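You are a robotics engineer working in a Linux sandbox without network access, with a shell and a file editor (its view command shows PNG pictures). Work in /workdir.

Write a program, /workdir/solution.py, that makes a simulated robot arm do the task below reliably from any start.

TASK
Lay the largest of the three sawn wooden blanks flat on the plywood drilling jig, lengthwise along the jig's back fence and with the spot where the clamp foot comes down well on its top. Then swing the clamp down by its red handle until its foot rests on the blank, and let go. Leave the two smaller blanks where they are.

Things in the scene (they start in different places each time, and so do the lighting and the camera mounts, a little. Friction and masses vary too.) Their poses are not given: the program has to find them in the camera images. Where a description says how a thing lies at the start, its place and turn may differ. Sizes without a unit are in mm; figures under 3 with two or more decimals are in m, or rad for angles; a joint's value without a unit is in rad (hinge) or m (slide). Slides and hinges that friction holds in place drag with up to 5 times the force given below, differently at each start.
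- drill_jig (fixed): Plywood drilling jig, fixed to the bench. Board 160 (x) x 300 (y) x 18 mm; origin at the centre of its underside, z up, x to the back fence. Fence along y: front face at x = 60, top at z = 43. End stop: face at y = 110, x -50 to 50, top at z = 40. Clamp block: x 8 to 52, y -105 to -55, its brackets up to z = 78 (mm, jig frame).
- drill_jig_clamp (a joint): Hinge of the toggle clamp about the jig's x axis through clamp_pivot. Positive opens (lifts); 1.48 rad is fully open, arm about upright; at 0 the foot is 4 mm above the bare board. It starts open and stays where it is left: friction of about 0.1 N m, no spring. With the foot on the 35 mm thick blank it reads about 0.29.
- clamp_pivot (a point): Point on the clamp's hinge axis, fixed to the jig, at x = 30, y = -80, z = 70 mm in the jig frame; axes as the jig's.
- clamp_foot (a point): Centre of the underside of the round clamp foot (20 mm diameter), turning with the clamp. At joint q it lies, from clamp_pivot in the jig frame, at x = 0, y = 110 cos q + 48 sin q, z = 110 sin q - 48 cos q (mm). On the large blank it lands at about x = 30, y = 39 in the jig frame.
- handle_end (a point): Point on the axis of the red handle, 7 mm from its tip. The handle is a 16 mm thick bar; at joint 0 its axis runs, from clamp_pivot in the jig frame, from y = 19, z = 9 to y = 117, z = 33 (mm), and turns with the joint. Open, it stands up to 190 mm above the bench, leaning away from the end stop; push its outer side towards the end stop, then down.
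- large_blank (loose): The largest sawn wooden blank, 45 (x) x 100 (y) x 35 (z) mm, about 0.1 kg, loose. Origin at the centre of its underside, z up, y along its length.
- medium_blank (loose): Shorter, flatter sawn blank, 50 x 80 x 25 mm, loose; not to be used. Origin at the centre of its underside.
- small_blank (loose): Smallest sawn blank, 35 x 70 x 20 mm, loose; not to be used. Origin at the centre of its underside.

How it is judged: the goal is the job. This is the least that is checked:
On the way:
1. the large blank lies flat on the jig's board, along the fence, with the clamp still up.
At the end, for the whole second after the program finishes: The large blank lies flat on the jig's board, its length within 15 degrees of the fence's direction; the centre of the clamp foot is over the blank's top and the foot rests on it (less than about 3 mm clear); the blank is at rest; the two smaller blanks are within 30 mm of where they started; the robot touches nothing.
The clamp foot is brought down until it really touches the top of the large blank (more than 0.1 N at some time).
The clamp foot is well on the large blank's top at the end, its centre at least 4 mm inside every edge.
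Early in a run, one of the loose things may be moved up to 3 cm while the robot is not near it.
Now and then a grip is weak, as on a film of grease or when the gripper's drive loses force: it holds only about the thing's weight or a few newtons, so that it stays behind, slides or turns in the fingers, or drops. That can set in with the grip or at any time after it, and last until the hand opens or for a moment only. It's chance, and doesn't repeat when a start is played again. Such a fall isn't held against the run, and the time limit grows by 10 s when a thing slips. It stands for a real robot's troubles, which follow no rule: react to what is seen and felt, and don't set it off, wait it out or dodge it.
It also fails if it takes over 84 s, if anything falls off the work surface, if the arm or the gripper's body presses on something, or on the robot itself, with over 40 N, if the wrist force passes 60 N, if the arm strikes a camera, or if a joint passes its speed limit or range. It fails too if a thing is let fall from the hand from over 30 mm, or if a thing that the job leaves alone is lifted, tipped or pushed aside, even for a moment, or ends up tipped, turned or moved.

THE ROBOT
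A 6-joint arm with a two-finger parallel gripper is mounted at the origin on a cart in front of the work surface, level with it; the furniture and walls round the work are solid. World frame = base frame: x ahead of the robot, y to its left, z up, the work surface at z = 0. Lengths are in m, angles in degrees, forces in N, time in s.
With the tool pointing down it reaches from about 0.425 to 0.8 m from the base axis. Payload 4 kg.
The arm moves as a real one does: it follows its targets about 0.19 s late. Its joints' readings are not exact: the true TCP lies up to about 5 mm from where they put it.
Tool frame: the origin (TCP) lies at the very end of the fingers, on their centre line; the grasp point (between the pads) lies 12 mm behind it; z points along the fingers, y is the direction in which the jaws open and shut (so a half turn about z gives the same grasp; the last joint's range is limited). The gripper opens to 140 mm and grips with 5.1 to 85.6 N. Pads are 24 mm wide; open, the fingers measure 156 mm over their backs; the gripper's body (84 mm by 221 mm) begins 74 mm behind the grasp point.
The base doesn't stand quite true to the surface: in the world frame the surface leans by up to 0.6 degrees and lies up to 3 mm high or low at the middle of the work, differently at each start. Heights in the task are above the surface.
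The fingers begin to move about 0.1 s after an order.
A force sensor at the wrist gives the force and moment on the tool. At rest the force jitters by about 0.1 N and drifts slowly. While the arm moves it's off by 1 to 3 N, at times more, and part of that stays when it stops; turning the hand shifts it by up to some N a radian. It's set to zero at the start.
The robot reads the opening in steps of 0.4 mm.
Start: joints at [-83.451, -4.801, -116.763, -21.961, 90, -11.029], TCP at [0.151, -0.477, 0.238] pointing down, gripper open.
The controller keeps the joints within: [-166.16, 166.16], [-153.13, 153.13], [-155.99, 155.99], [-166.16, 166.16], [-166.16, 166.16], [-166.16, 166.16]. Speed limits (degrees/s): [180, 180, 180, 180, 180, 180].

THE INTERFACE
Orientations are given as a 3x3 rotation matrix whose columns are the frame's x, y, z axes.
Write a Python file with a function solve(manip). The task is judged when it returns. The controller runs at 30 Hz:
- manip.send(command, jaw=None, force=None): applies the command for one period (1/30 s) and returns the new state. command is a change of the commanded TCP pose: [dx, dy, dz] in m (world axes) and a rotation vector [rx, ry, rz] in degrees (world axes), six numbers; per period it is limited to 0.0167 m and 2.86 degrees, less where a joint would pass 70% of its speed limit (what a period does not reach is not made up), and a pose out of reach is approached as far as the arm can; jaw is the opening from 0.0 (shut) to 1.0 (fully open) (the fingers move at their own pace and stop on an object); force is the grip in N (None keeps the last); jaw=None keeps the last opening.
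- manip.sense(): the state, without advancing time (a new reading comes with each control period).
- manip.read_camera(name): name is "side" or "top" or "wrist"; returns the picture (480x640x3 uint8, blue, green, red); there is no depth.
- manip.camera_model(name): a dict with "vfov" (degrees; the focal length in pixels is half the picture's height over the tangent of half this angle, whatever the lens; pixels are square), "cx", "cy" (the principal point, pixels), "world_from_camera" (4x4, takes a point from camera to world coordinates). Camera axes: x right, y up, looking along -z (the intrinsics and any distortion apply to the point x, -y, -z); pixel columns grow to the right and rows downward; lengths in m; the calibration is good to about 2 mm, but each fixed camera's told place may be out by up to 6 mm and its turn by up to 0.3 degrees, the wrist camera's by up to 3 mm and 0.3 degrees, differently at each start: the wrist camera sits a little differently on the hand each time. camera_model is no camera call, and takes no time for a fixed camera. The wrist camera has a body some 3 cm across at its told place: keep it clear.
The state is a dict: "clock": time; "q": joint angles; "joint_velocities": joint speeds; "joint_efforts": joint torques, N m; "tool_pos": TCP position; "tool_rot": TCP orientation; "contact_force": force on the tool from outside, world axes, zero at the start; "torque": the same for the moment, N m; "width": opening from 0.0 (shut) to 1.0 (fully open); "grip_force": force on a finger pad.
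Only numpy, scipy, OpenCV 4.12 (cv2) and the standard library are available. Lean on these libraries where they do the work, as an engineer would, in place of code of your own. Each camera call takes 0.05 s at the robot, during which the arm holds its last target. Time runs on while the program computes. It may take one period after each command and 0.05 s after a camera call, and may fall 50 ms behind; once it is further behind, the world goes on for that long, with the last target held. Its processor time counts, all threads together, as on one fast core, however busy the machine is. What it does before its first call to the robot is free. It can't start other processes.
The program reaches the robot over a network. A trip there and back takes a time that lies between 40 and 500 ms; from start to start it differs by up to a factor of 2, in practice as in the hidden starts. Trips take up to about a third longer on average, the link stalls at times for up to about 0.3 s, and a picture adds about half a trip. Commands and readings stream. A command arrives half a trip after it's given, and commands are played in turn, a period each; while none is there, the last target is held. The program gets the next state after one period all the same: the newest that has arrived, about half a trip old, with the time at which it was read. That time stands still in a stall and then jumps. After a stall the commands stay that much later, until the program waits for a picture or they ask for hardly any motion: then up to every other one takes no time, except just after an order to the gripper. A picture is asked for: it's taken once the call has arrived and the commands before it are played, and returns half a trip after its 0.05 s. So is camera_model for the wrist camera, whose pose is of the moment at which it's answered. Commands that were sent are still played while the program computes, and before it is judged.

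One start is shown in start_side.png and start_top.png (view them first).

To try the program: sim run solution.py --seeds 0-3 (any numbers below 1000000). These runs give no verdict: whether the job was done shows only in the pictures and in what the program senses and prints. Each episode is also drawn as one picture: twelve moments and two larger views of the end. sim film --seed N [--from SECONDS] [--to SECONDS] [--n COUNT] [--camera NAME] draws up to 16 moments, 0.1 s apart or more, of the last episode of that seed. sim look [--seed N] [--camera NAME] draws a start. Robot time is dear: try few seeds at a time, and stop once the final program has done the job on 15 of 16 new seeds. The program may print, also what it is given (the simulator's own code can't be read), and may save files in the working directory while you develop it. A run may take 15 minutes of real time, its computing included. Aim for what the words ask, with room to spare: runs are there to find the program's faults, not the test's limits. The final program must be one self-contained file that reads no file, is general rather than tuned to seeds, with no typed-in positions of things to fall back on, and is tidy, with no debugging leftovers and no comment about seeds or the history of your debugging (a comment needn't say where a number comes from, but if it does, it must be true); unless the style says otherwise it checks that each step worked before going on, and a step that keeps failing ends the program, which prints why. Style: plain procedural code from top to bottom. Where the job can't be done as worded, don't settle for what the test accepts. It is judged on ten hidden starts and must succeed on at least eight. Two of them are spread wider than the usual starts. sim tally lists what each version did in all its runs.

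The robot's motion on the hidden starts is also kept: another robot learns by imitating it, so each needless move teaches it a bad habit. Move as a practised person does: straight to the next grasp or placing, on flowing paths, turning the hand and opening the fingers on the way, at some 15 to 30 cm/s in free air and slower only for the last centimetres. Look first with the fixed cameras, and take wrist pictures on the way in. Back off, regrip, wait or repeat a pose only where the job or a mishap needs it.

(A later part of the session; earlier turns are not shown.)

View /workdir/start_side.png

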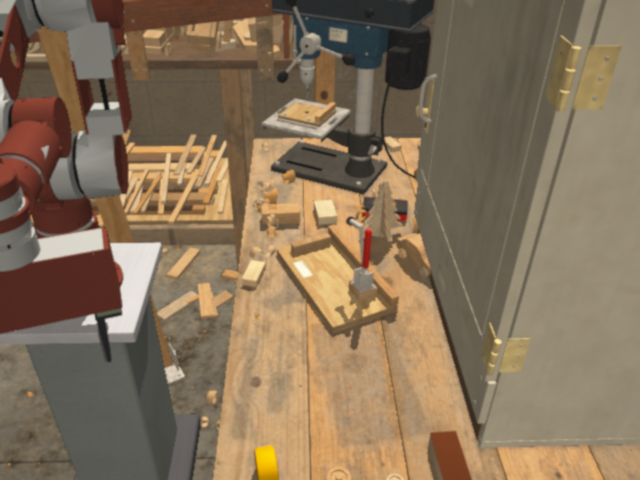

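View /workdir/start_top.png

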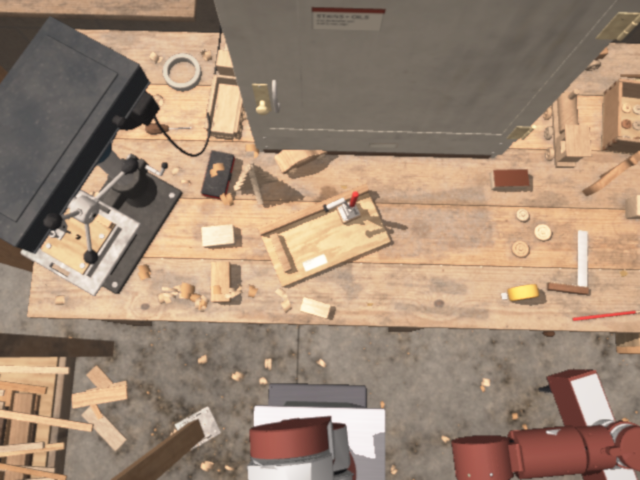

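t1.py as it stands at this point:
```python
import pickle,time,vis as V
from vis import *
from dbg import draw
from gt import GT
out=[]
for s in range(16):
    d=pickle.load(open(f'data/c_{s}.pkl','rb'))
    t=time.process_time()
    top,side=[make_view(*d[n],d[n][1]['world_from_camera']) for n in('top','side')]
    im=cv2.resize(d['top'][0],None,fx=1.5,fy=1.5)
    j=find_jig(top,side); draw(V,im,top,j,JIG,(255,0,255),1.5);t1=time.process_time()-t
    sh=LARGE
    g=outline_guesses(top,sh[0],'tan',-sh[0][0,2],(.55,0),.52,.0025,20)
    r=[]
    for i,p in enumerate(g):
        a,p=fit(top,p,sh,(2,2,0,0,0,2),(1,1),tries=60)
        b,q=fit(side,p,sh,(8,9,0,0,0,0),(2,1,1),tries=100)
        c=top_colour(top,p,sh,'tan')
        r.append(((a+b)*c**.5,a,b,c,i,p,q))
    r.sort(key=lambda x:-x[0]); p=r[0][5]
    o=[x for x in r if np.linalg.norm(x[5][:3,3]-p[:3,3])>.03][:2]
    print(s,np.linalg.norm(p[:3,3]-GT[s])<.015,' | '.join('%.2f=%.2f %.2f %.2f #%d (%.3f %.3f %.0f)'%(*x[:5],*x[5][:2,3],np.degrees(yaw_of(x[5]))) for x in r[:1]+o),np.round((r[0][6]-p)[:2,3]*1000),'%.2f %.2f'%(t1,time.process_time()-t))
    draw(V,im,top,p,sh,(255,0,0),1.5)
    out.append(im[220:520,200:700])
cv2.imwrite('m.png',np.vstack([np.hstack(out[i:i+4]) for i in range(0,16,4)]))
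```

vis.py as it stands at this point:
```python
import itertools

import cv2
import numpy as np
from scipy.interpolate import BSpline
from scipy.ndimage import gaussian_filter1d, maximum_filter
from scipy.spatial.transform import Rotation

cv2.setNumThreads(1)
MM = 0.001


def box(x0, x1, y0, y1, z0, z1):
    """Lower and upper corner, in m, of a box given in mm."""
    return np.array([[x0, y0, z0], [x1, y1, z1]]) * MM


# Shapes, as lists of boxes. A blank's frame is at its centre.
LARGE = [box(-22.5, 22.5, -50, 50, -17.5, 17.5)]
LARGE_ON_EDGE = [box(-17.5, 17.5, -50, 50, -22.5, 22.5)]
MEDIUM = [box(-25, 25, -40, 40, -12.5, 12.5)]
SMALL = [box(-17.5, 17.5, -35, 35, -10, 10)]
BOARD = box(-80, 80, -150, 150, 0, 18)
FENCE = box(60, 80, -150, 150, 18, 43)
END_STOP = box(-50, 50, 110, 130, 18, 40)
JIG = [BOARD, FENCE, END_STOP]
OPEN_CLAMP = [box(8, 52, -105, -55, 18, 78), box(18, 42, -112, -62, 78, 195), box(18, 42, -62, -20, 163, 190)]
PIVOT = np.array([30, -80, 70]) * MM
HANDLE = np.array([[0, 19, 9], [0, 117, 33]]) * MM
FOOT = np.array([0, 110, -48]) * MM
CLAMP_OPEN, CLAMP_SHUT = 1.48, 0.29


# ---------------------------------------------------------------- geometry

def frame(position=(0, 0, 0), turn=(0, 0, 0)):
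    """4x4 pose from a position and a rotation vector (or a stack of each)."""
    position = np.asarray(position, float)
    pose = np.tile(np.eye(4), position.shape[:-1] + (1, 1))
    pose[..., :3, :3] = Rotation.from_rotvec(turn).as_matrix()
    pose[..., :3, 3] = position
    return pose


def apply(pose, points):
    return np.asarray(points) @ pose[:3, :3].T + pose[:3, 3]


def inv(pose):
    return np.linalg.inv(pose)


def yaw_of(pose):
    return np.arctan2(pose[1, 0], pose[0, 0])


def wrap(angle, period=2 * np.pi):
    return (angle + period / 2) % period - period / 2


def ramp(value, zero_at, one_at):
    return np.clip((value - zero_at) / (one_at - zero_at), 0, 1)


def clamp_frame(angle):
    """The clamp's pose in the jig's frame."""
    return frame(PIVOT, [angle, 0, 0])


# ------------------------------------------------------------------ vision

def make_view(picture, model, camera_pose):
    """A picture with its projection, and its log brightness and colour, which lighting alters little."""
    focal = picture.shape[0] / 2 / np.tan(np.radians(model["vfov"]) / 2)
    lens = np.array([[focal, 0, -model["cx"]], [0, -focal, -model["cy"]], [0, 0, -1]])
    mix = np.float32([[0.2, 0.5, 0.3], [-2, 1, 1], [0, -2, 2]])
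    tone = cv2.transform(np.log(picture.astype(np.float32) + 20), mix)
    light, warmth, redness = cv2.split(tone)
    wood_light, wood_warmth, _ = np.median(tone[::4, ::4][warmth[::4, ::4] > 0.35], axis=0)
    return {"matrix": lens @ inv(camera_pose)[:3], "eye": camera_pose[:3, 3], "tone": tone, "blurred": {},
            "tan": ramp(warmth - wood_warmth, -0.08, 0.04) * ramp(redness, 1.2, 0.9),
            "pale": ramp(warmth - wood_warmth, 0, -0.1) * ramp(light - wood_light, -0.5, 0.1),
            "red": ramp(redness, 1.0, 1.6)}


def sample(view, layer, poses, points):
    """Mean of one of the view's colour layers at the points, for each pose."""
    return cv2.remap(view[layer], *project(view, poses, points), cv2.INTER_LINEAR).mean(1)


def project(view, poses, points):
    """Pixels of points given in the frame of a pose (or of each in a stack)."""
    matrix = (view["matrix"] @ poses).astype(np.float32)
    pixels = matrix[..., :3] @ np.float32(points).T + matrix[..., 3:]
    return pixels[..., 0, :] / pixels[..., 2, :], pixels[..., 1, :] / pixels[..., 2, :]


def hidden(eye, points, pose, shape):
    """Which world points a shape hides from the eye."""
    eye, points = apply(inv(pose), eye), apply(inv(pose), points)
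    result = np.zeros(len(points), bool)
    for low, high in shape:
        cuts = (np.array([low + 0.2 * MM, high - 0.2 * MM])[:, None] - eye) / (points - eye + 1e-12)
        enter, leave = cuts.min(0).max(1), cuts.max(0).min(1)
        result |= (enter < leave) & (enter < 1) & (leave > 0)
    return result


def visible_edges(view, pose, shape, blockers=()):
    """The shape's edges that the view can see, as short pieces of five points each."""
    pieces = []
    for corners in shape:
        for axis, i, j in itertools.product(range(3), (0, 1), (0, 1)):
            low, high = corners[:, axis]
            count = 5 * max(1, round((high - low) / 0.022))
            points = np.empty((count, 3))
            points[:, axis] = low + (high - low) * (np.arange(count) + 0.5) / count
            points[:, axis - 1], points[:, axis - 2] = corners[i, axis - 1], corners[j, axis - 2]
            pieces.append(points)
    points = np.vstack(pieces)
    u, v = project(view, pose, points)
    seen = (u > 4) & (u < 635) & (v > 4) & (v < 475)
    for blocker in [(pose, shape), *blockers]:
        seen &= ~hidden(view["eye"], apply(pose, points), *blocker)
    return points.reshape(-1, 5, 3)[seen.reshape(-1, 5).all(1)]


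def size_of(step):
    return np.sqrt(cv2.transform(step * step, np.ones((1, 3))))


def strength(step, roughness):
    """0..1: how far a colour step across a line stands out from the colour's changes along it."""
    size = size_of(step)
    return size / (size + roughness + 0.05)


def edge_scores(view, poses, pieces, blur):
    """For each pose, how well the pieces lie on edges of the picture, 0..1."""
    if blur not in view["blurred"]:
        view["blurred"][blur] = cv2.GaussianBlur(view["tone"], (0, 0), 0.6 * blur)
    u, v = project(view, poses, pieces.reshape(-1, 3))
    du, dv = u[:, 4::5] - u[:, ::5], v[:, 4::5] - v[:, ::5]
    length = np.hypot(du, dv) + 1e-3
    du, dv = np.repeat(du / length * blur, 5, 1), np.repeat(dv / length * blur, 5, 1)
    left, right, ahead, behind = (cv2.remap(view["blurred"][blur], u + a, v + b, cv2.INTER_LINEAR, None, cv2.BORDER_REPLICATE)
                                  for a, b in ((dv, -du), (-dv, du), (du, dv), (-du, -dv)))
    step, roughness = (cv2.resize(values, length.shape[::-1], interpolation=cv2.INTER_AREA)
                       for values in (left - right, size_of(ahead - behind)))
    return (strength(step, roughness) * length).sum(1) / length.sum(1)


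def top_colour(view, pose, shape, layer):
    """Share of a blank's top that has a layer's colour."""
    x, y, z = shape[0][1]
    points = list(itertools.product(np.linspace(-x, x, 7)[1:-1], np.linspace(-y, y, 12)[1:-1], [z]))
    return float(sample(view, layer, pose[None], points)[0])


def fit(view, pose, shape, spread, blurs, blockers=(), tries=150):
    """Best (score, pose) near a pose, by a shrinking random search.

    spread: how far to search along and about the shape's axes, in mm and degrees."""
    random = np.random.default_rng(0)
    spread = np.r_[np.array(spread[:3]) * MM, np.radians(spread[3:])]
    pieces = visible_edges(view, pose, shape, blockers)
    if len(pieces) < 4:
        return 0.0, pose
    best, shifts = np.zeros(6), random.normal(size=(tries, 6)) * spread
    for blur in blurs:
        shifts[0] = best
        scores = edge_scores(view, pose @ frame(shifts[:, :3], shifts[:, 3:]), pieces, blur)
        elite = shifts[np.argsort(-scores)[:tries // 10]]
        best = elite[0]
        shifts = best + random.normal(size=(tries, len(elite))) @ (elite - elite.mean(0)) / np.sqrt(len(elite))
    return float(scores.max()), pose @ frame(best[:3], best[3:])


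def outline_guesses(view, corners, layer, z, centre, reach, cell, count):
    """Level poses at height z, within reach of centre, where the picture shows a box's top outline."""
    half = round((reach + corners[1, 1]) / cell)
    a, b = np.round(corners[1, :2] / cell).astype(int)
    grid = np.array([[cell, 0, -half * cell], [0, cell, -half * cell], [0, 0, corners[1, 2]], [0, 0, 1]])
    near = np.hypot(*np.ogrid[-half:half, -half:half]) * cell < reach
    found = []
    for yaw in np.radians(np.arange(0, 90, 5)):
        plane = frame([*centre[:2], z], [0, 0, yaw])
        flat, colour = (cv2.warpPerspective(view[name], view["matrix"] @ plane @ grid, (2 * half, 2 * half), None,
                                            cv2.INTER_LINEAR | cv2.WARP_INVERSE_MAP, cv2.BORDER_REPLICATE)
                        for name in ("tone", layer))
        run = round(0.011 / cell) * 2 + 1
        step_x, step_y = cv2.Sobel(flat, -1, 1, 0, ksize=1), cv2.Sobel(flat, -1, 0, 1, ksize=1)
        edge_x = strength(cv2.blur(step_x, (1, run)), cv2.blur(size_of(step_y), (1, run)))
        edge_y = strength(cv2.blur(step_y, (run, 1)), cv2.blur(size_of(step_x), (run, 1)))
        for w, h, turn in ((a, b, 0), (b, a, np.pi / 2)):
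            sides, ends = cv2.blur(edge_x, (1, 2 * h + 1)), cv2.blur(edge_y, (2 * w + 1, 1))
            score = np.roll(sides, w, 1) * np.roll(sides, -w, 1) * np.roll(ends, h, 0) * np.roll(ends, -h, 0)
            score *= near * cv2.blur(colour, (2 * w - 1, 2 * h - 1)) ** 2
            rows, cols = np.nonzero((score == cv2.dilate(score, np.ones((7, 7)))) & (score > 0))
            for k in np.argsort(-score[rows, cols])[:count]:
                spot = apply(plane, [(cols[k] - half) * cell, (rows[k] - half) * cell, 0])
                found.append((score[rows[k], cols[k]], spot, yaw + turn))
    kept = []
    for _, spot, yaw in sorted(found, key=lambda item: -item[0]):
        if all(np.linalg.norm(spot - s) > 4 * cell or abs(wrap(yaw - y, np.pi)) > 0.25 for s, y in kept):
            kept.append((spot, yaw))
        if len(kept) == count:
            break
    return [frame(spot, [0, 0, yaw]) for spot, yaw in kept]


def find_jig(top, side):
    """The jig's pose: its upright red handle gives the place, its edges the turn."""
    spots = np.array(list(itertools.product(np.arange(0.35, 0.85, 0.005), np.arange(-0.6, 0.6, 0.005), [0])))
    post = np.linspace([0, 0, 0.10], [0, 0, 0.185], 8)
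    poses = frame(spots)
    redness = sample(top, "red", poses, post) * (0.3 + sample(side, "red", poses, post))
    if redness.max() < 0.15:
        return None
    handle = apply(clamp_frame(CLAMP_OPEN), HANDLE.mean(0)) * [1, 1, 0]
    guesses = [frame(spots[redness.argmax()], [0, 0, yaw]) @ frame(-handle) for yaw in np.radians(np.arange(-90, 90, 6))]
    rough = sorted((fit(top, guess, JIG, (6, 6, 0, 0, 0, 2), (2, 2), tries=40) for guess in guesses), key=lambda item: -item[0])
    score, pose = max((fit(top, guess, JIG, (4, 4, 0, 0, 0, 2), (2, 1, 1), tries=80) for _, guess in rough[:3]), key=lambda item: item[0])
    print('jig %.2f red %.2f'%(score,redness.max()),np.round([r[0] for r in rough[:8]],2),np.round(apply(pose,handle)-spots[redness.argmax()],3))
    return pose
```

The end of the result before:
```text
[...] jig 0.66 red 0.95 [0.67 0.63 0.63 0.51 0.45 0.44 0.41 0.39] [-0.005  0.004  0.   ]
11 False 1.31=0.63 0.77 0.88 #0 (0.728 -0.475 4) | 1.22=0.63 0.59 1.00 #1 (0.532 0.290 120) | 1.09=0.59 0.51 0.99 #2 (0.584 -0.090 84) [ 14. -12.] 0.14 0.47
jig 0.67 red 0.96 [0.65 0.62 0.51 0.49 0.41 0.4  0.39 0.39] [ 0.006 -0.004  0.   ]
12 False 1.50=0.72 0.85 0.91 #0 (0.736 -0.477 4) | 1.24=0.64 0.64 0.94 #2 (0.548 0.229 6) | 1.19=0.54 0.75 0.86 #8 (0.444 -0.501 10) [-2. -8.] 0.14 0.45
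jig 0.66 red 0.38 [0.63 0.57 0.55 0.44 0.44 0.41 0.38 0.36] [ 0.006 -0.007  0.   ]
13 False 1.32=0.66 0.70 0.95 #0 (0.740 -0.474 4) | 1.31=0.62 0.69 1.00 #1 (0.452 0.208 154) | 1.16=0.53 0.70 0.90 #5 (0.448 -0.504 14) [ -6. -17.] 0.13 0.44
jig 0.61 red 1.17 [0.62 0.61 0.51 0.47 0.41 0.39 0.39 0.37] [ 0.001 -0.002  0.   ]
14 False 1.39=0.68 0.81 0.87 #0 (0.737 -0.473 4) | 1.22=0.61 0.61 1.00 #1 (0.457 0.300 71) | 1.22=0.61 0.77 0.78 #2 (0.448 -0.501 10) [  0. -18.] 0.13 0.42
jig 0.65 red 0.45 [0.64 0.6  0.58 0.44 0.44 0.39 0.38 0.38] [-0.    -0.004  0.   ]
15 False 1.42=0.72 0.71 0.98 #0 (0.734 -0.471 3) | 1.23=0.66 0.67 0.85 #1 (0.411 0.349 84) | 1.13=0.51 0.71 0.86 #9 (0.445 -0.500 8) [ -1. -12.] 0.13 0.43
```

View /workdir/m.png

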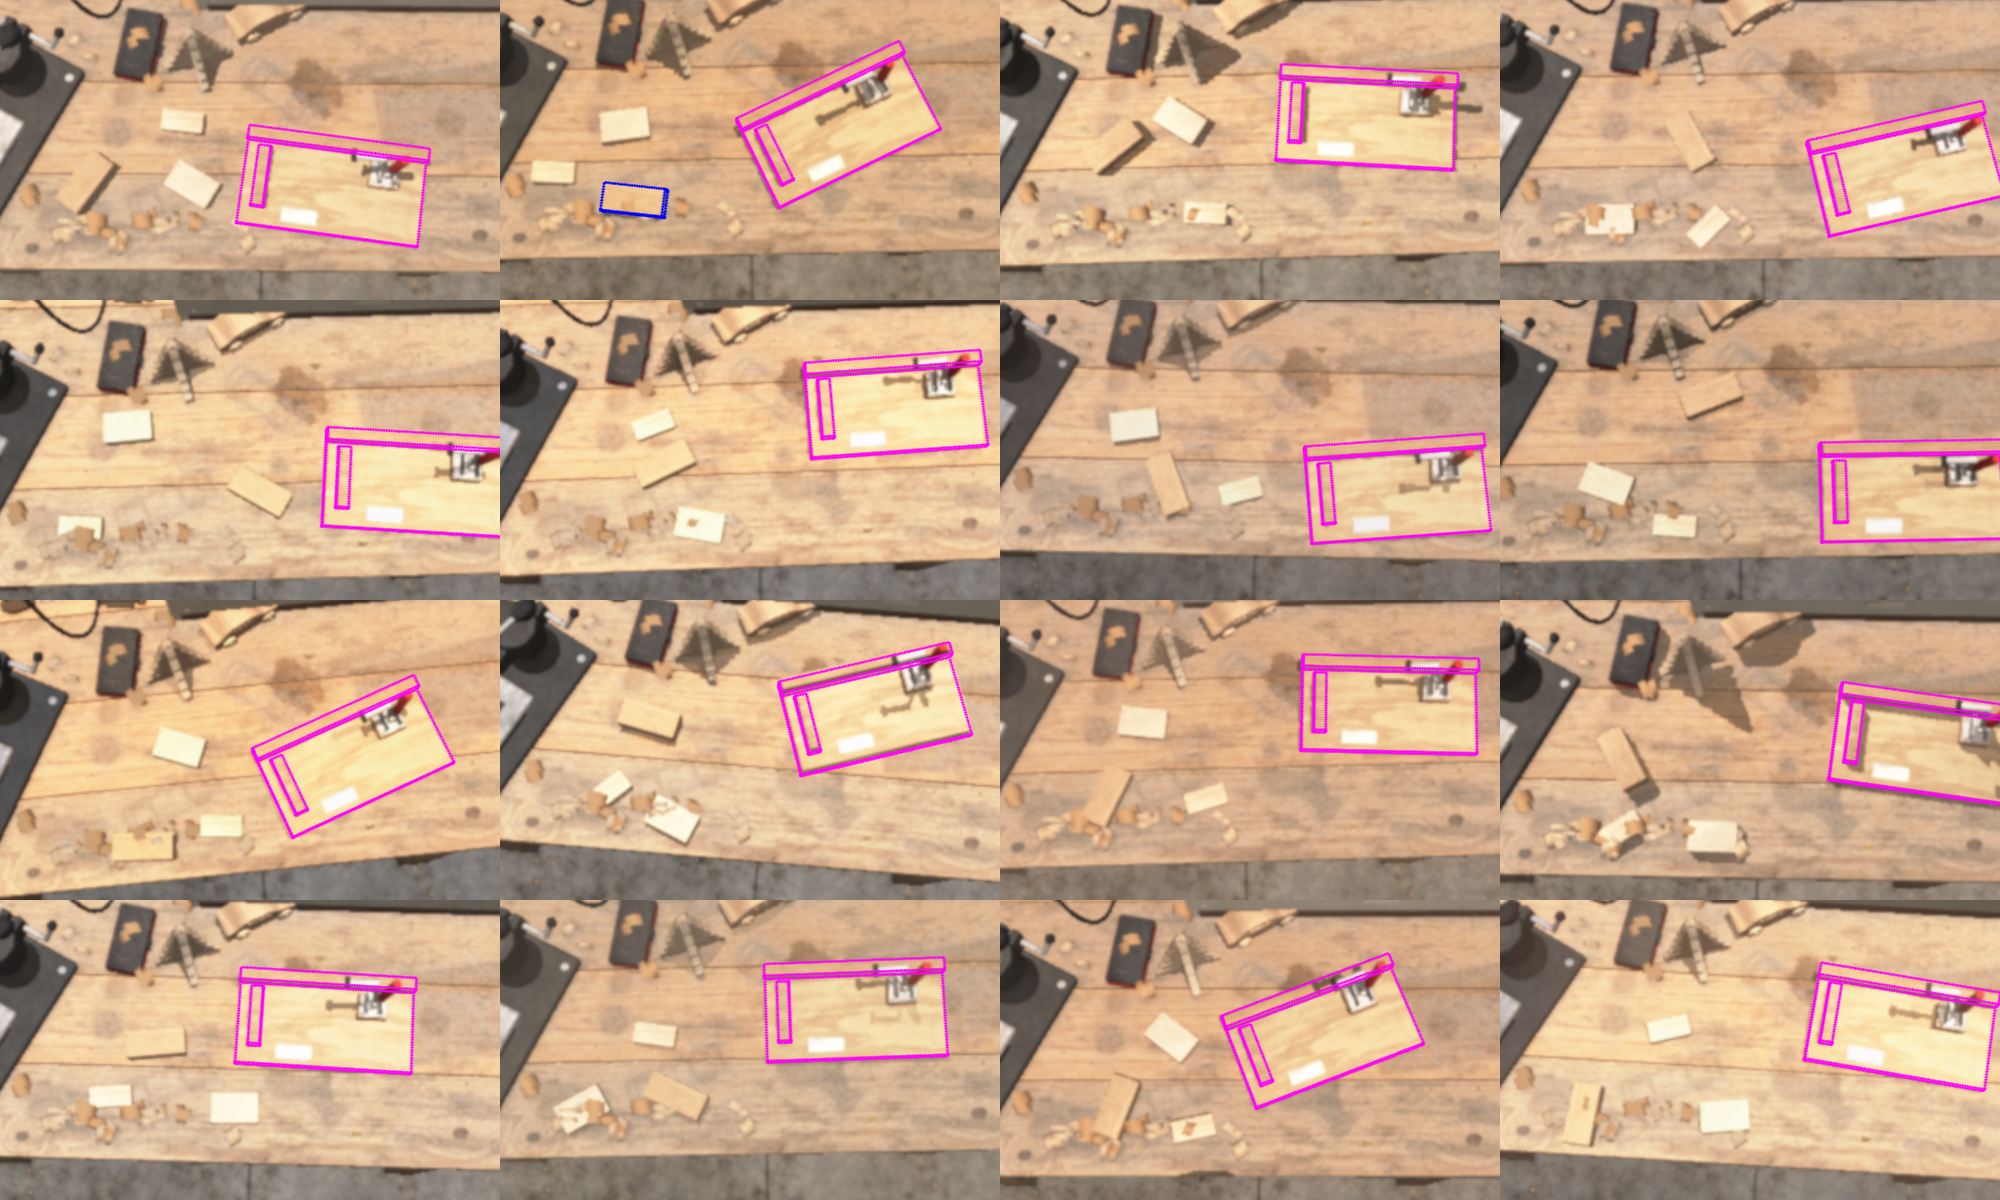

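```bash
cd /workdir; python3 - <<'E'
s=open('vis.py').read()
s=s.replace('''ramp(warmth - wood_warmth, -0.08, 0.04) * ramp(redness, 1.2, 0.9)''','''ramp(abs(warmth - wood_warmth - 0.11), 0.19, 0.08) * ramp(light - wood_light, -0.9, 0.05) * ramp(redness, 0.8, 0.6)''')
s=s.replace("ramp(redness, 1.0, 1.6)","ramp(redness, 0.8, 1.2)")
open('vis.py','w').write(s)
E
OMP_NUM_THREADS=1 python3 t1.py | cut -c1-170 | sed 's/\(red [0-9.]*\).*/\1/'
cat vis.py > probe.py; cat >> probe.py <<'E'
import pickle
def down(yaw): return Rotation.from_euler('xz',[np.pi,yaw]).as_matrix()
def solve(manip):
    np.set_printoptions(precision=4,suppress=True,linewidth=200)
    top,side=[make_view(manip.read_camera(n),manip.camera_model(n),manip.camera_model(n)['world_from_camera']) for n in('top','side')]
    jig=find_jig(top,side)
    s=manip.sense(); print(s['tool_pos'],s['q'])
    cur=np.r_[s['tool_pos'],yaw_of(s['tool_rot'])]
    log=[];pics=[]
    def send(p,**k):
        nonlocal cur
        d=p-cur;cur=p.copy()
        s=manip.send([*d[:3],0,0,np.degrees(d[3])],**k);log.append((cur,s));return s
    def go(pts,T,**k):
        P=np.vstack([cur,pts]);n=len(P);deg=min(n-1,2)
        sp=BSpline(np.r_[[0]*deg,np.linspace(0,1,n-deg+1),[1]*deg],P,deg)
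        for t in np.linspace(0,1,int(T*30)): send(sp(t*t*(3-2*t)),**k)
    def pic():
        for i in range(15): s=send(cur)
        im=manip.read_camera('wrist');m=manip.camera_model('wrist');s=manip.sense()
        pics.append((im,m,s));print(cur,s['tool_pos']-cur[:3],s['tool_rot'][:,2],s['q'],s['contact_force'],s['width']*140,s['grip_force'])
    b=np.array([.496,.359]);y=np.radians(54+90);jy=yaw_of(jig)+np.pi/2
    go([[.5,-.35,.26,0],[.52,.15,.26,y-.3],[*b,.1,y]],4.5,jaw=.55);pic()
    go([[*b,.012,y]],1.2);pic()
    for i in range(20): send(cur,jaw=0,force=40)
    pic()
    P=lambda *a:[*apply(jig,np.array(a)*MM),jy]
    go([[*b,.12,y],P(20,48,110)],3);pic()
    go([P(5,48,45)],1.2);pic()
    f0=manip.sense()['contact_force'][2]
    for i in range(150):
        s=send(cur-[0,0,.0002,0])
        if s['contact_force'][2]-f0>6: break
    pic()
    go([cur+[0,0,.002,0]],.5,jaw=.4);pic()
    go([P(10,48,230),P(30,0,230),P(30,-140,230)],2.5,jaw=.4)
    go([P(30,-140,165)],1,jaw=0);pic()
    pickle.dump((log,pics,jig),open('/workdir/data/probe.pkl','wb'))
E
sim run probe.py --seeds 0
python3 -c "
import pickle,cv2,numpy as np
log,pics,jig=pickle.load(open('data/probe.pkl','rb'));a=[p[0] for p in pics];a+=[a[0]*0]*(9-len(a))
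cv2.imwrite('m.png',np.vstack([np.hstack(a[i:i+3]) for i in range(0,9,3)]))"
```

View /workdir/m.png

```text
jig 0.60 red 1.30
0 True 1.30=0.65 0.65 1.00 #0 (0.496 0.359 54) | 1.06=0.57 0.51 0.96 #3 (0.507 0.074 82) | 1.04=0.52 0.54 0.97 #4 (0.481 0.079 82) [-5.  5.] 0.14 0.44
jig 0.66 red 1.23
1 True 1.22=0.63 0.65 0.91 #0 (0.438 0.261 173) | 1.00=0.51 0.54 0.91 #3 (0.707 0.374 158) | 1.00=0.53 0.47 1.00 #7 (0.504 -0.017 26) [  7. -14.] 0.14 0.45
jig 0.68 red 1.29
2 True 1.20=0.61 0.59 1.00 #0 (0.551 0.309 38) | 1.10=0.60 0.56 0.90 #1 (0.600 0.001 85) | 1.04=0.54 0.56 0.90 #3 (0.608 0.000 84) [-5.  4.] 0.14 0.45
jig 0.62 red 1.30
3 True 1.19=0.55 0.63 1.00 #0 (0.548 0.178 119) | 1.02=0.53 0.51 0.97 #3 (0.476 -0.059 99) | 0.99=0.54 0.46 0.97 #8 (0.440 -0.065 102) [ 5. -8.] 0.14 0.45
jig 0.63 red 1.21
4 True 1.26=0.61 0.69 0.94 #0 (0.487 0.051 149) | 1.04=0.56 0.51 0.95 #10 (0.477 -0.079 83) | 0.99=0.53 0.49 0.95 #2 (0.509 -0.083 82) [ 3. -1.] 0.14 0.44
jig 0.65 red 1.30
5 True 1.24=0.64 0.66 0.91 #1 (0.526 0.222 24) | 1.08=0.60 0.52 0.93 #0 (0.613 -0.050 91) | 1.04=0.55 0.53 0.94 #3 (0.621 -0.050 92) [-2.  5.] 0.13 0.44
jig 0.64 red 0.84
6 True 1.28=0.61 0.67 1.00 #0 (0.464 0.204 114) | 1.02=0.54 0.49 0.98 #16 (0.541 -0.074 6) | 1.01=0.51 0.50 0.99 #12 (0.531 0.384 0) [ 8. 10.] 0.14 0.46
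jig 0.66 red 1.15
7 True 1.28=0.66 0.62 1.00 #0 (0.620 0.117 22) | 1.10=0.59 0.52 0.98 #8 (0.429 -0.090 91) | 1.06=0.52 0.55 0.99 #5 (0.489 -0.163 4) [-5.  4.] 0.14 0.45
jig 0.63 red 1.29
8 True 1.18=0.62 0.58 0.96 #0 (0.408 0.254 174) | 1.02=0.57 0.46 0.98 #6 (0.454 0.006 110) | 0.99=0.56 0.44 0.98 #1 (0.482 0.015 108) [ 1. -7.] 0.14 0.45
jig 0.61 red 1.05
9 True 1.22=0.66 0.58 0.96 #0 (0.580 0.267 167) | 0.93=0.55 0.41 0.94 #1 (0.598 0.003 109) | 0.91=0.53 0.48 0.82 #14 (0.538 0.265 179) [-13.  -1.] 0.14 0.46
jig 0.64 red 1.30
10 True 1.24=0.62 0.62 1.00 #0 (0.466 0.297 64) | 1.00=0.57 0.44 0.97 #2 (0.618 -0.058 88) | 1.00=0.46 0.58 0.93 #18 (0.641 -0.194 173) [-2. 14.] 0.14 0.47
jig 0.67 red 1.16
11 True 1.22=0.63 0.59 1.00 #0 (0.532 0.290 120) | 1.07=0.59 0.51 0.95 #1 (0.584 -0.090 84) | 0.97=0.51 0.47 0.98 #6 (0.521 -0.410 2) [9. 0.] 0.16 0.50
jig 0.67 red 1.06
12 True 1.25=0.64 0.64 0.97 #0 (0.548 0.229 6) | 1.00=0.52 0.50 0.95 #15 (0.532 0.388 0) | 0.99=0.53 0.49 0.95 #16 (0.532 0.391 -0) [-9. -3.] 0.16 0.58
jig 0.66 red 1.05
13 True 1.31=0.62 0.69 1.00 #0 (0.453 0.207 154) | 0.92=0.50 0.47 0.90 #18 (0.536 0.105 -1) | 0.91=0.53 0.47 0.83 #12 (0.823 0.373 152) [-8.  4.] 0.15 0.58
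jig 0.61 red 1.17
14 True 1.22=0.61 0.61 1.00 #0 (0.457 0.300 71) | 0.96=0.50 0.47 0.99 #8 (0.544 0.080 111) | 0.89=0.44 0.46 0.98 #3 (0.554 0.085 114) [  2. -17.] 0.21 0.59
jig 0.65 red 0.82
15 True 1.25=0.66 0.67 0.88 #0 (0.411 0.349 84) | 0.99=0.59 0.43 0.94 #1 (0.606 -0.039 84) | 0.94=0.54 0.43 0.95 #4 (0.616 -0.040 83) [ 4. -7.] 0.14 0.47
seed 0: stopped at 7.33 s: the arm or the gripper's body pressed on something with over 40 N (gripper body/arm wrist3 on drill_press_c7) (7.33 s, 0.15 s of it while the program computed)
  peaks (forces smoothed over 0.04 s; joint_speed as a share of its limit): {'wrist_N': 41.86, 'joint_speed': 0.29}
  printed:
    jig 0.60 red 1.30 [0.57 0.57 0.46 0.46 0.42 0.41 0.38 0.37] [ 0.005 -0.008  0.   ]
    [ 0.1505 -0.4719  0.2326] [ -83.4526   -4.8006 -117.2976  -21.6898   90.0021  -11.0317]
    [0.496  0.359  0.1    2.5133] [ 0.0006 -0.0048  0.0059] [ 0.0001  0.0001 -1.    ] [  26.477    27.8387 -105.3694  -43.2136   90.0032 -117.4951] [  2.0979 -16.3684  -0.4039] 77.1574825573117 0.0
seed 0 drawn, picture: /workdir/pics/film_17_0.png
1 run
Traceback (most recent call last):
  File "<string>", line 3, in <module>
    log,pics,jig=pickle.load(open('data/probe.pkl','rb'));a=[p[0] for p in pics];a+=[a[0]*0]*(9-len(a))
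                             ~~~~^^^^^^^^^^^^^^^^^^^^^^^
FileNotFoundError: [Errno 2] No such file or directory: 'data/probe.pkl'
```

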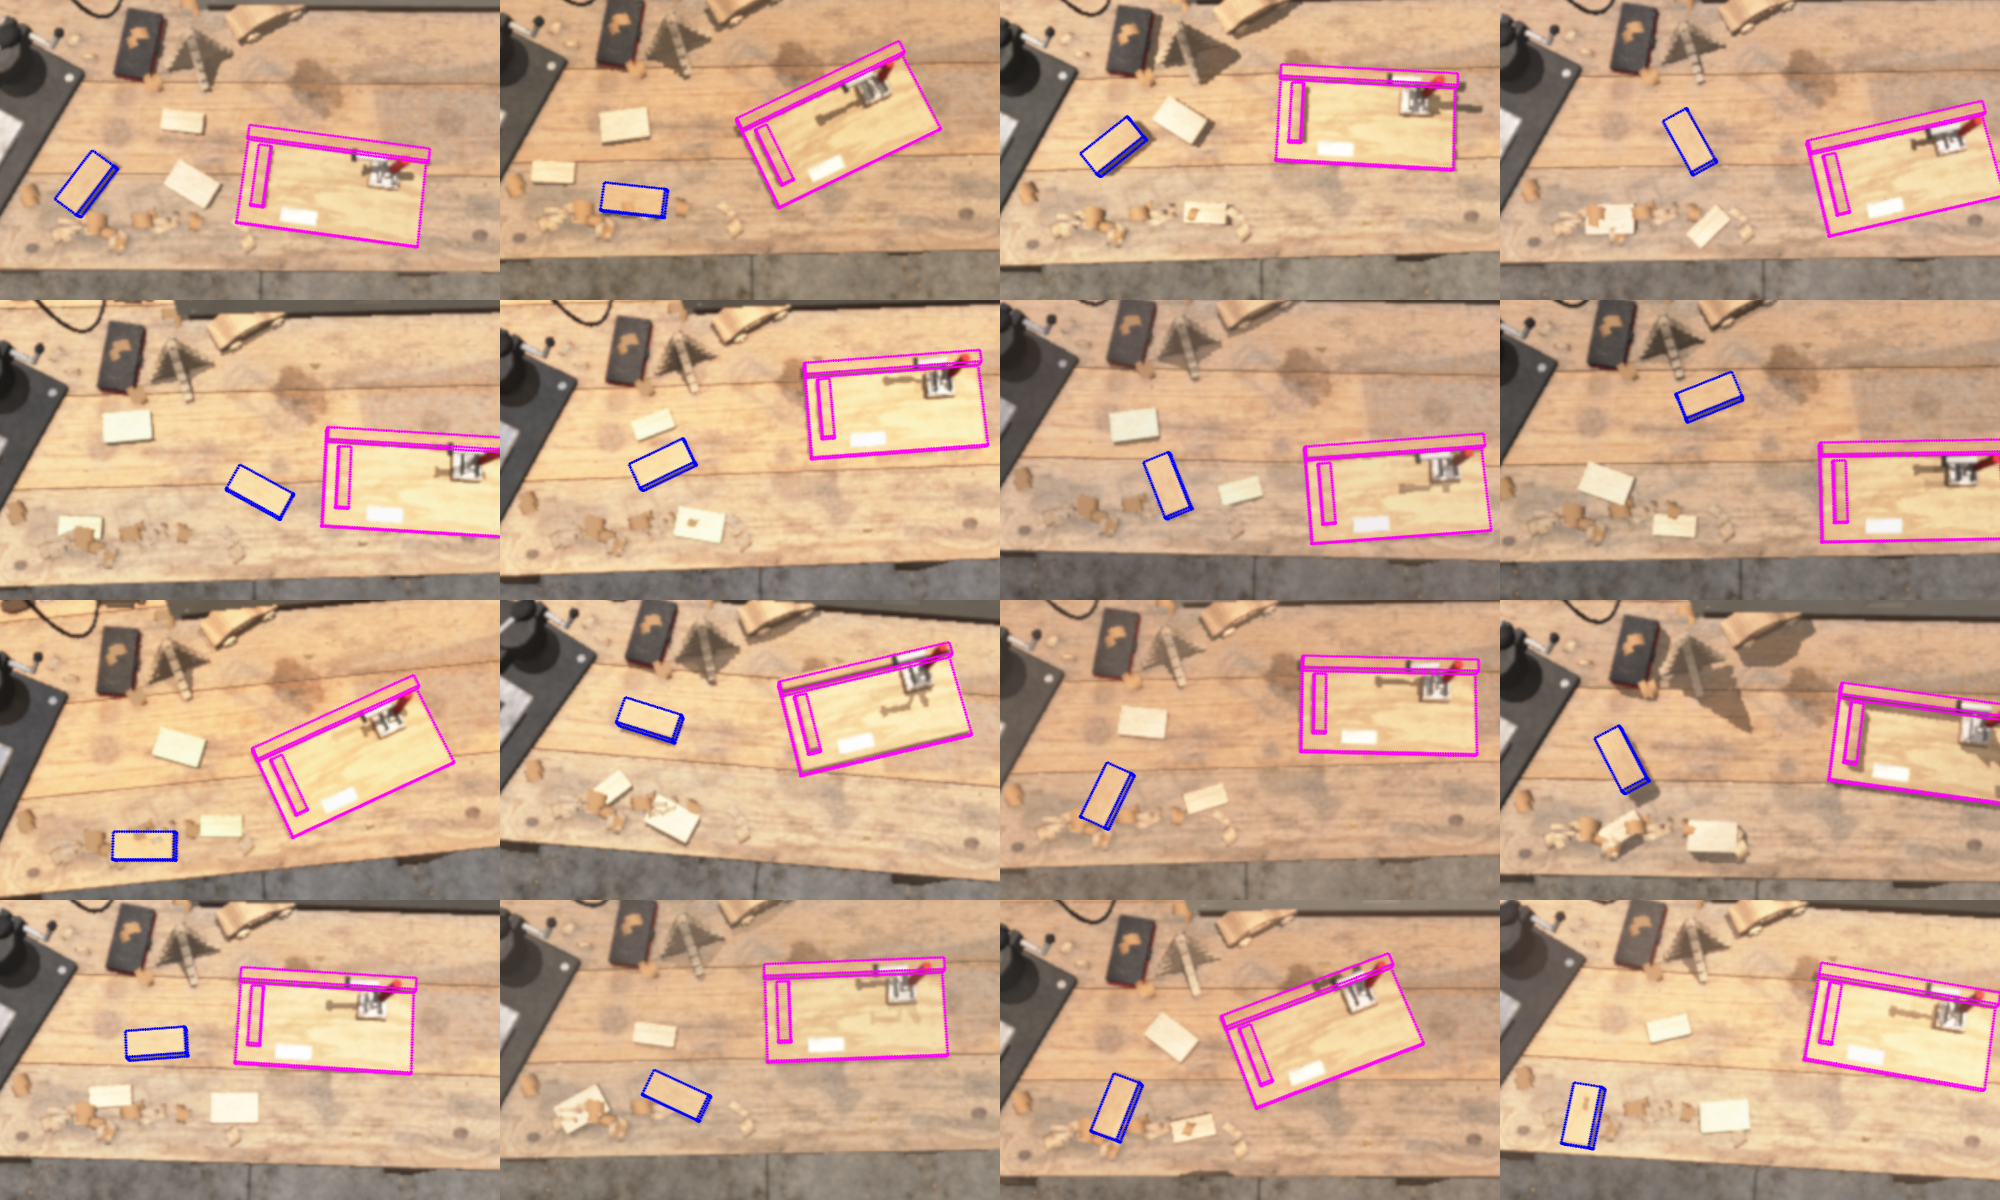

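```bash
cd /workdir; sim film --seed 0 --from 5.5 --to 7.3 --n 4 --camera top; sim film --seed 0 --from 5.5 --to 7.3 --n 4 --camera wrist
```

View /workdir/pics/film_17_0.png

```text
picture: /workdir/pics/part_0_0.png
picture: /workdir/pics/part_1_0.png
```

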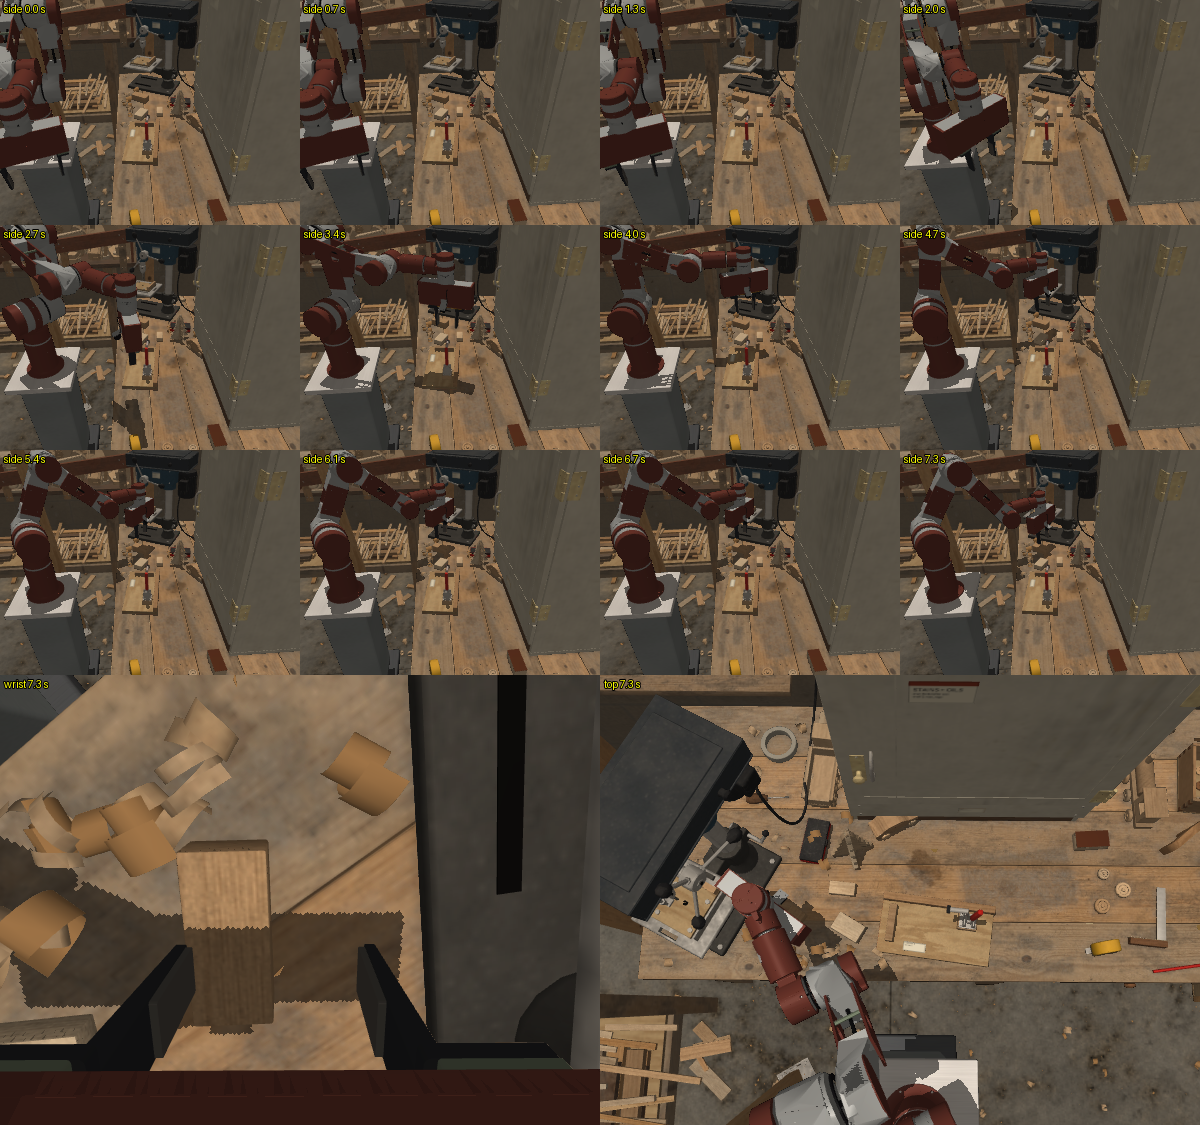

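```bash
cd /workdir; cat > t3.py <<'E'
import pickle
from vis import *
d=pickle.load(open('data/c_0.pkl','rb'))
a=cv2.resize(d['top'][0][90:330,0:280],None,fx=4,fy=4,interpolation=cv2.INTER_CUBIC)
b=cv2.resize(d['side'][0][10:250,230:450],None,fx=4,fy=4,interpolation=cv2.INTER_CUBIC)
cv2.imwrite('m.png',np.hstack([a,b]))
E
python3 t3.py
```

View /workdir/m.png

View /workdir/pics/part_1_0.png

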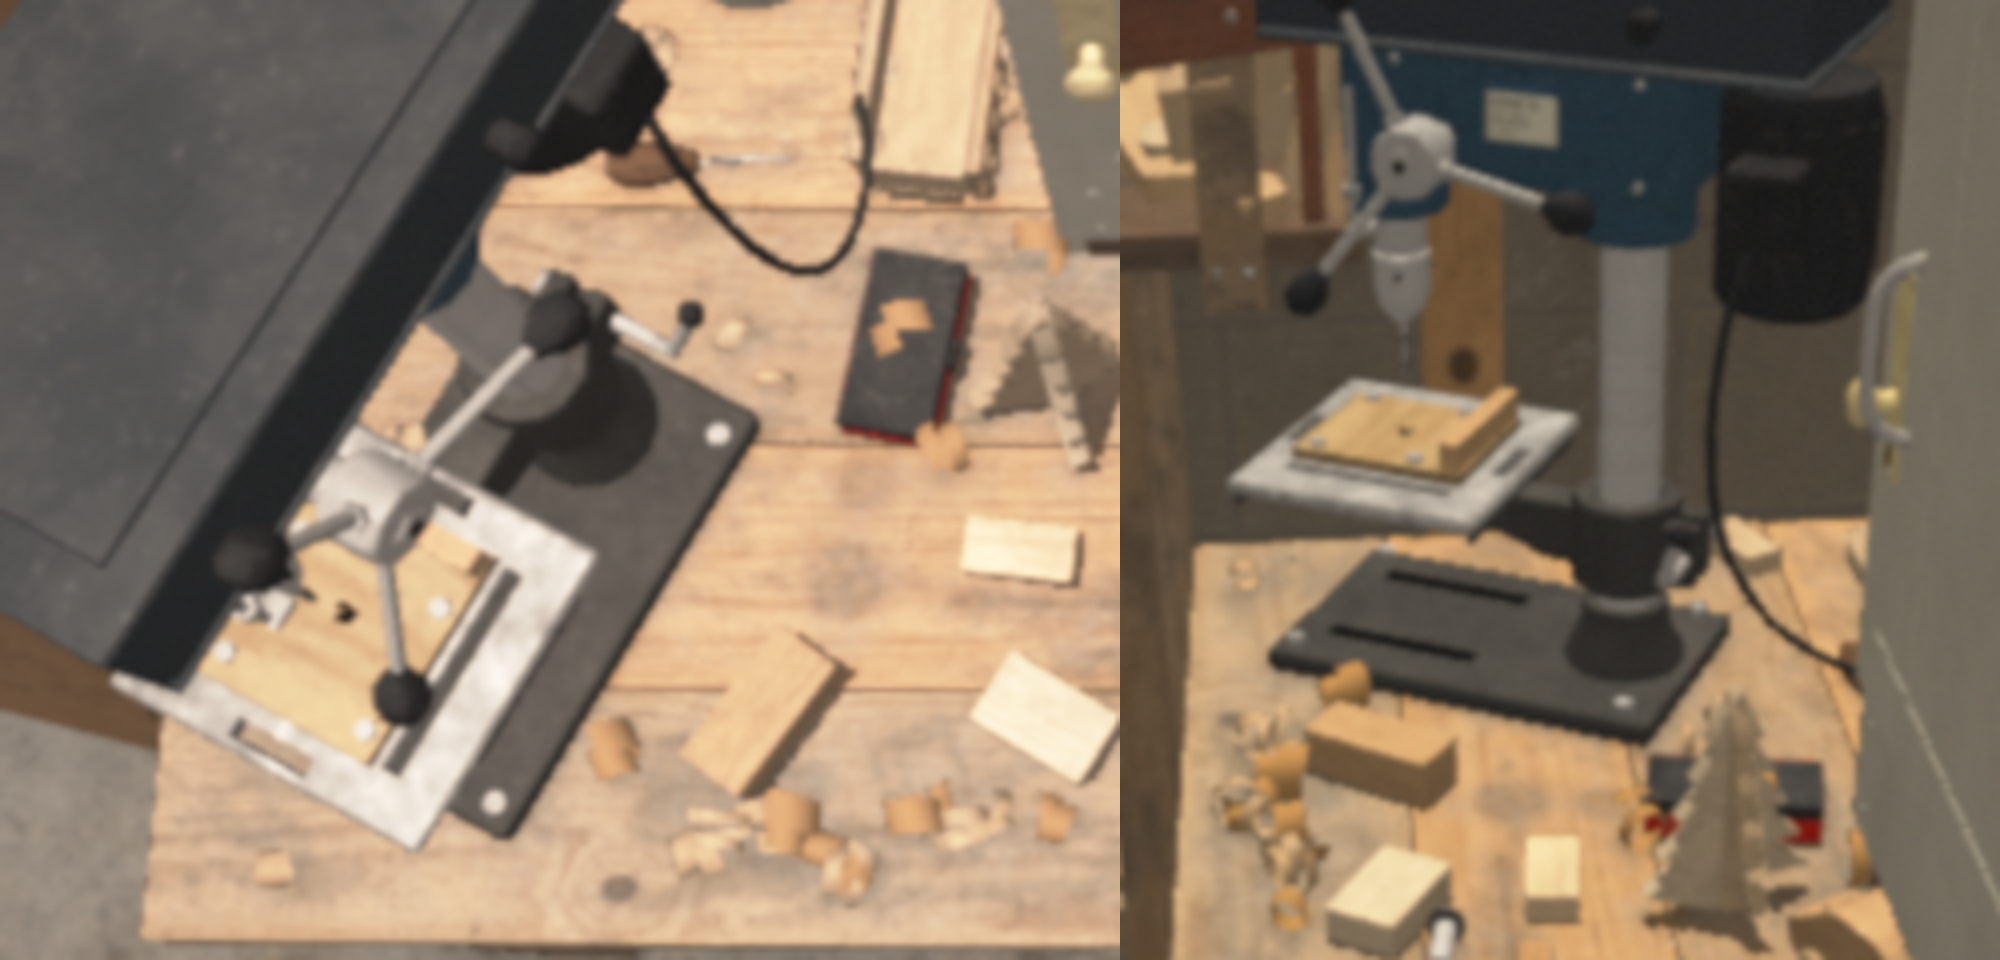

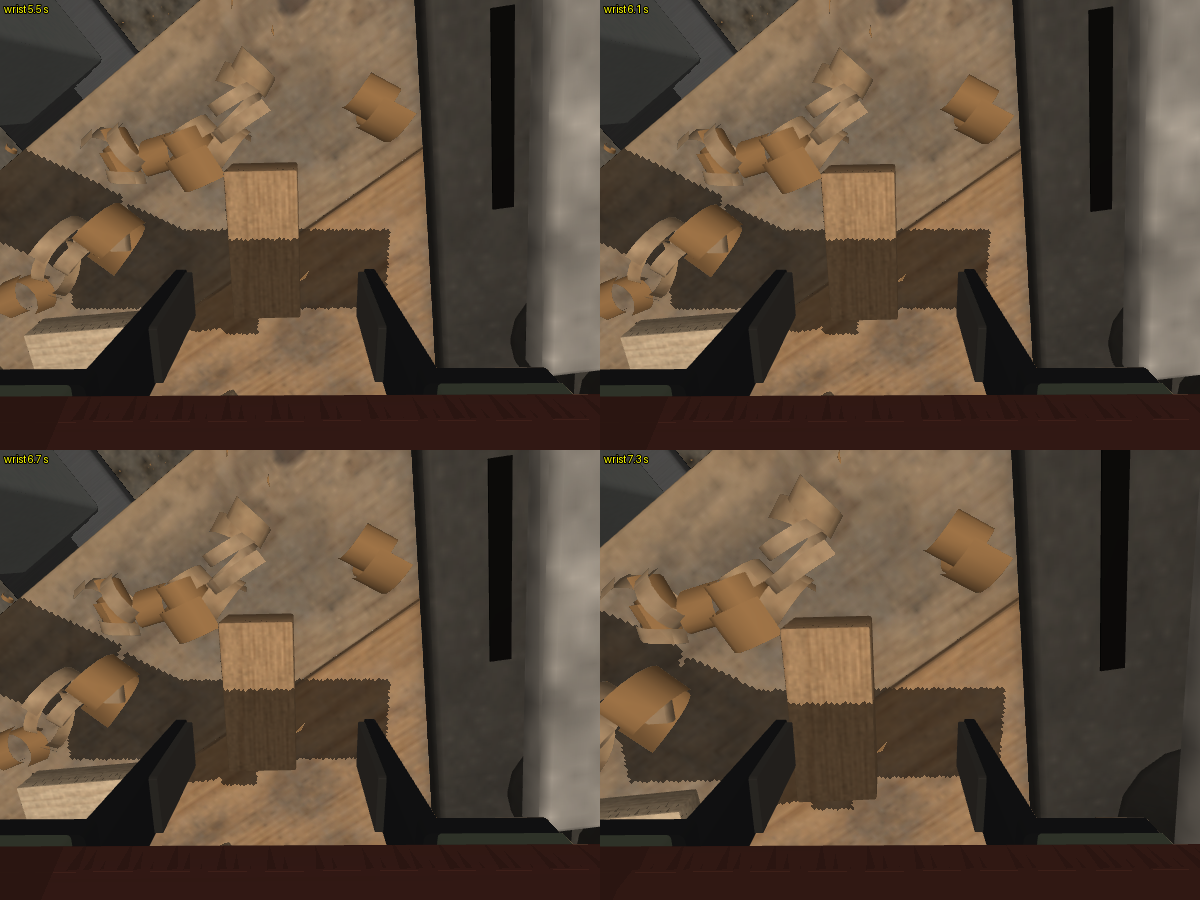

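```bash
cd /workdir; cat > t3.py <<'E'
import pickle
from vis import *
d=pickle.load(open('data/c_0.pkl','rb'))
top,side=[make_view(*d[n],d[n][1]['world_from_camera']) for n in('top','side')]
for n,a,b in [('table near-front',(418,848),(1230,482)),('table near-back',(596,553),(1472,520)),('table far-back',(355,425),(1578,415)),('table far-front',(112,680),(1355,378)),
 ('base near front',(508,836),(1270,652)),('base near back',(762,418),(1645,728)),('bolt f',(494,802),(1296,636)),('bolt b',(718,433),(1623,701)),('knob low',(402,697),(1307,292)),('knob back',(555,318),(1568,213)),('hub',(415,525),(1398,167)),('tree top',(1040,310),(1738,690)),('crank',(690,313),(1680,548))]:
    a=np.array(a)/4+[0,90]-.4;b=(np.array(b)-[1120,0])/4+[230,10]-.4
    X=cv2.triangulatePoints(top['matrix'],side['matrix'],a,b)[:,0];X=X[:3]/X[3]
    print(n,X.round(3),np.ravel(project(top,np.eye(4),[X]))-a)
E
python3 t3.py
```

```text
table near-front [0.397 0.513 0.165] [0.18451538 1.94241943]
table near-back [0.564 0.424 0.168] [0.0542511  1.39246216]
table far-back [0.645 0.561 0.182] [-0.01529846 -2.71708069]
table far-front [0.491 0.69  0.17 ] [0.07213821 1.25824585]
base near front [0.416 0.511 0.027] [0.14929047 1.59500732]
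base near back [0.681 0.367 0.028] [0.02187195 1.64887085]
bolt f [0.436 0.518 0.036] [0.13535156 1.56253662]
bolt b [0.669 0.392 0.037] [0.028479   1.74640503]
knob low [0.46  0.469 0.319] [0.09931793 1.52484741]
knob back [0.627 0.381 0.394] [-0.01415405  2.65047302]
hub [0.524 0.433 0.411] [0.08282318 2.44399109]
tree top [0.71  0.177 0.162] [-0.01387939  1.61391296]
crank [0.706 0.38  0.161] [-0.01601562  2.52283325]
```

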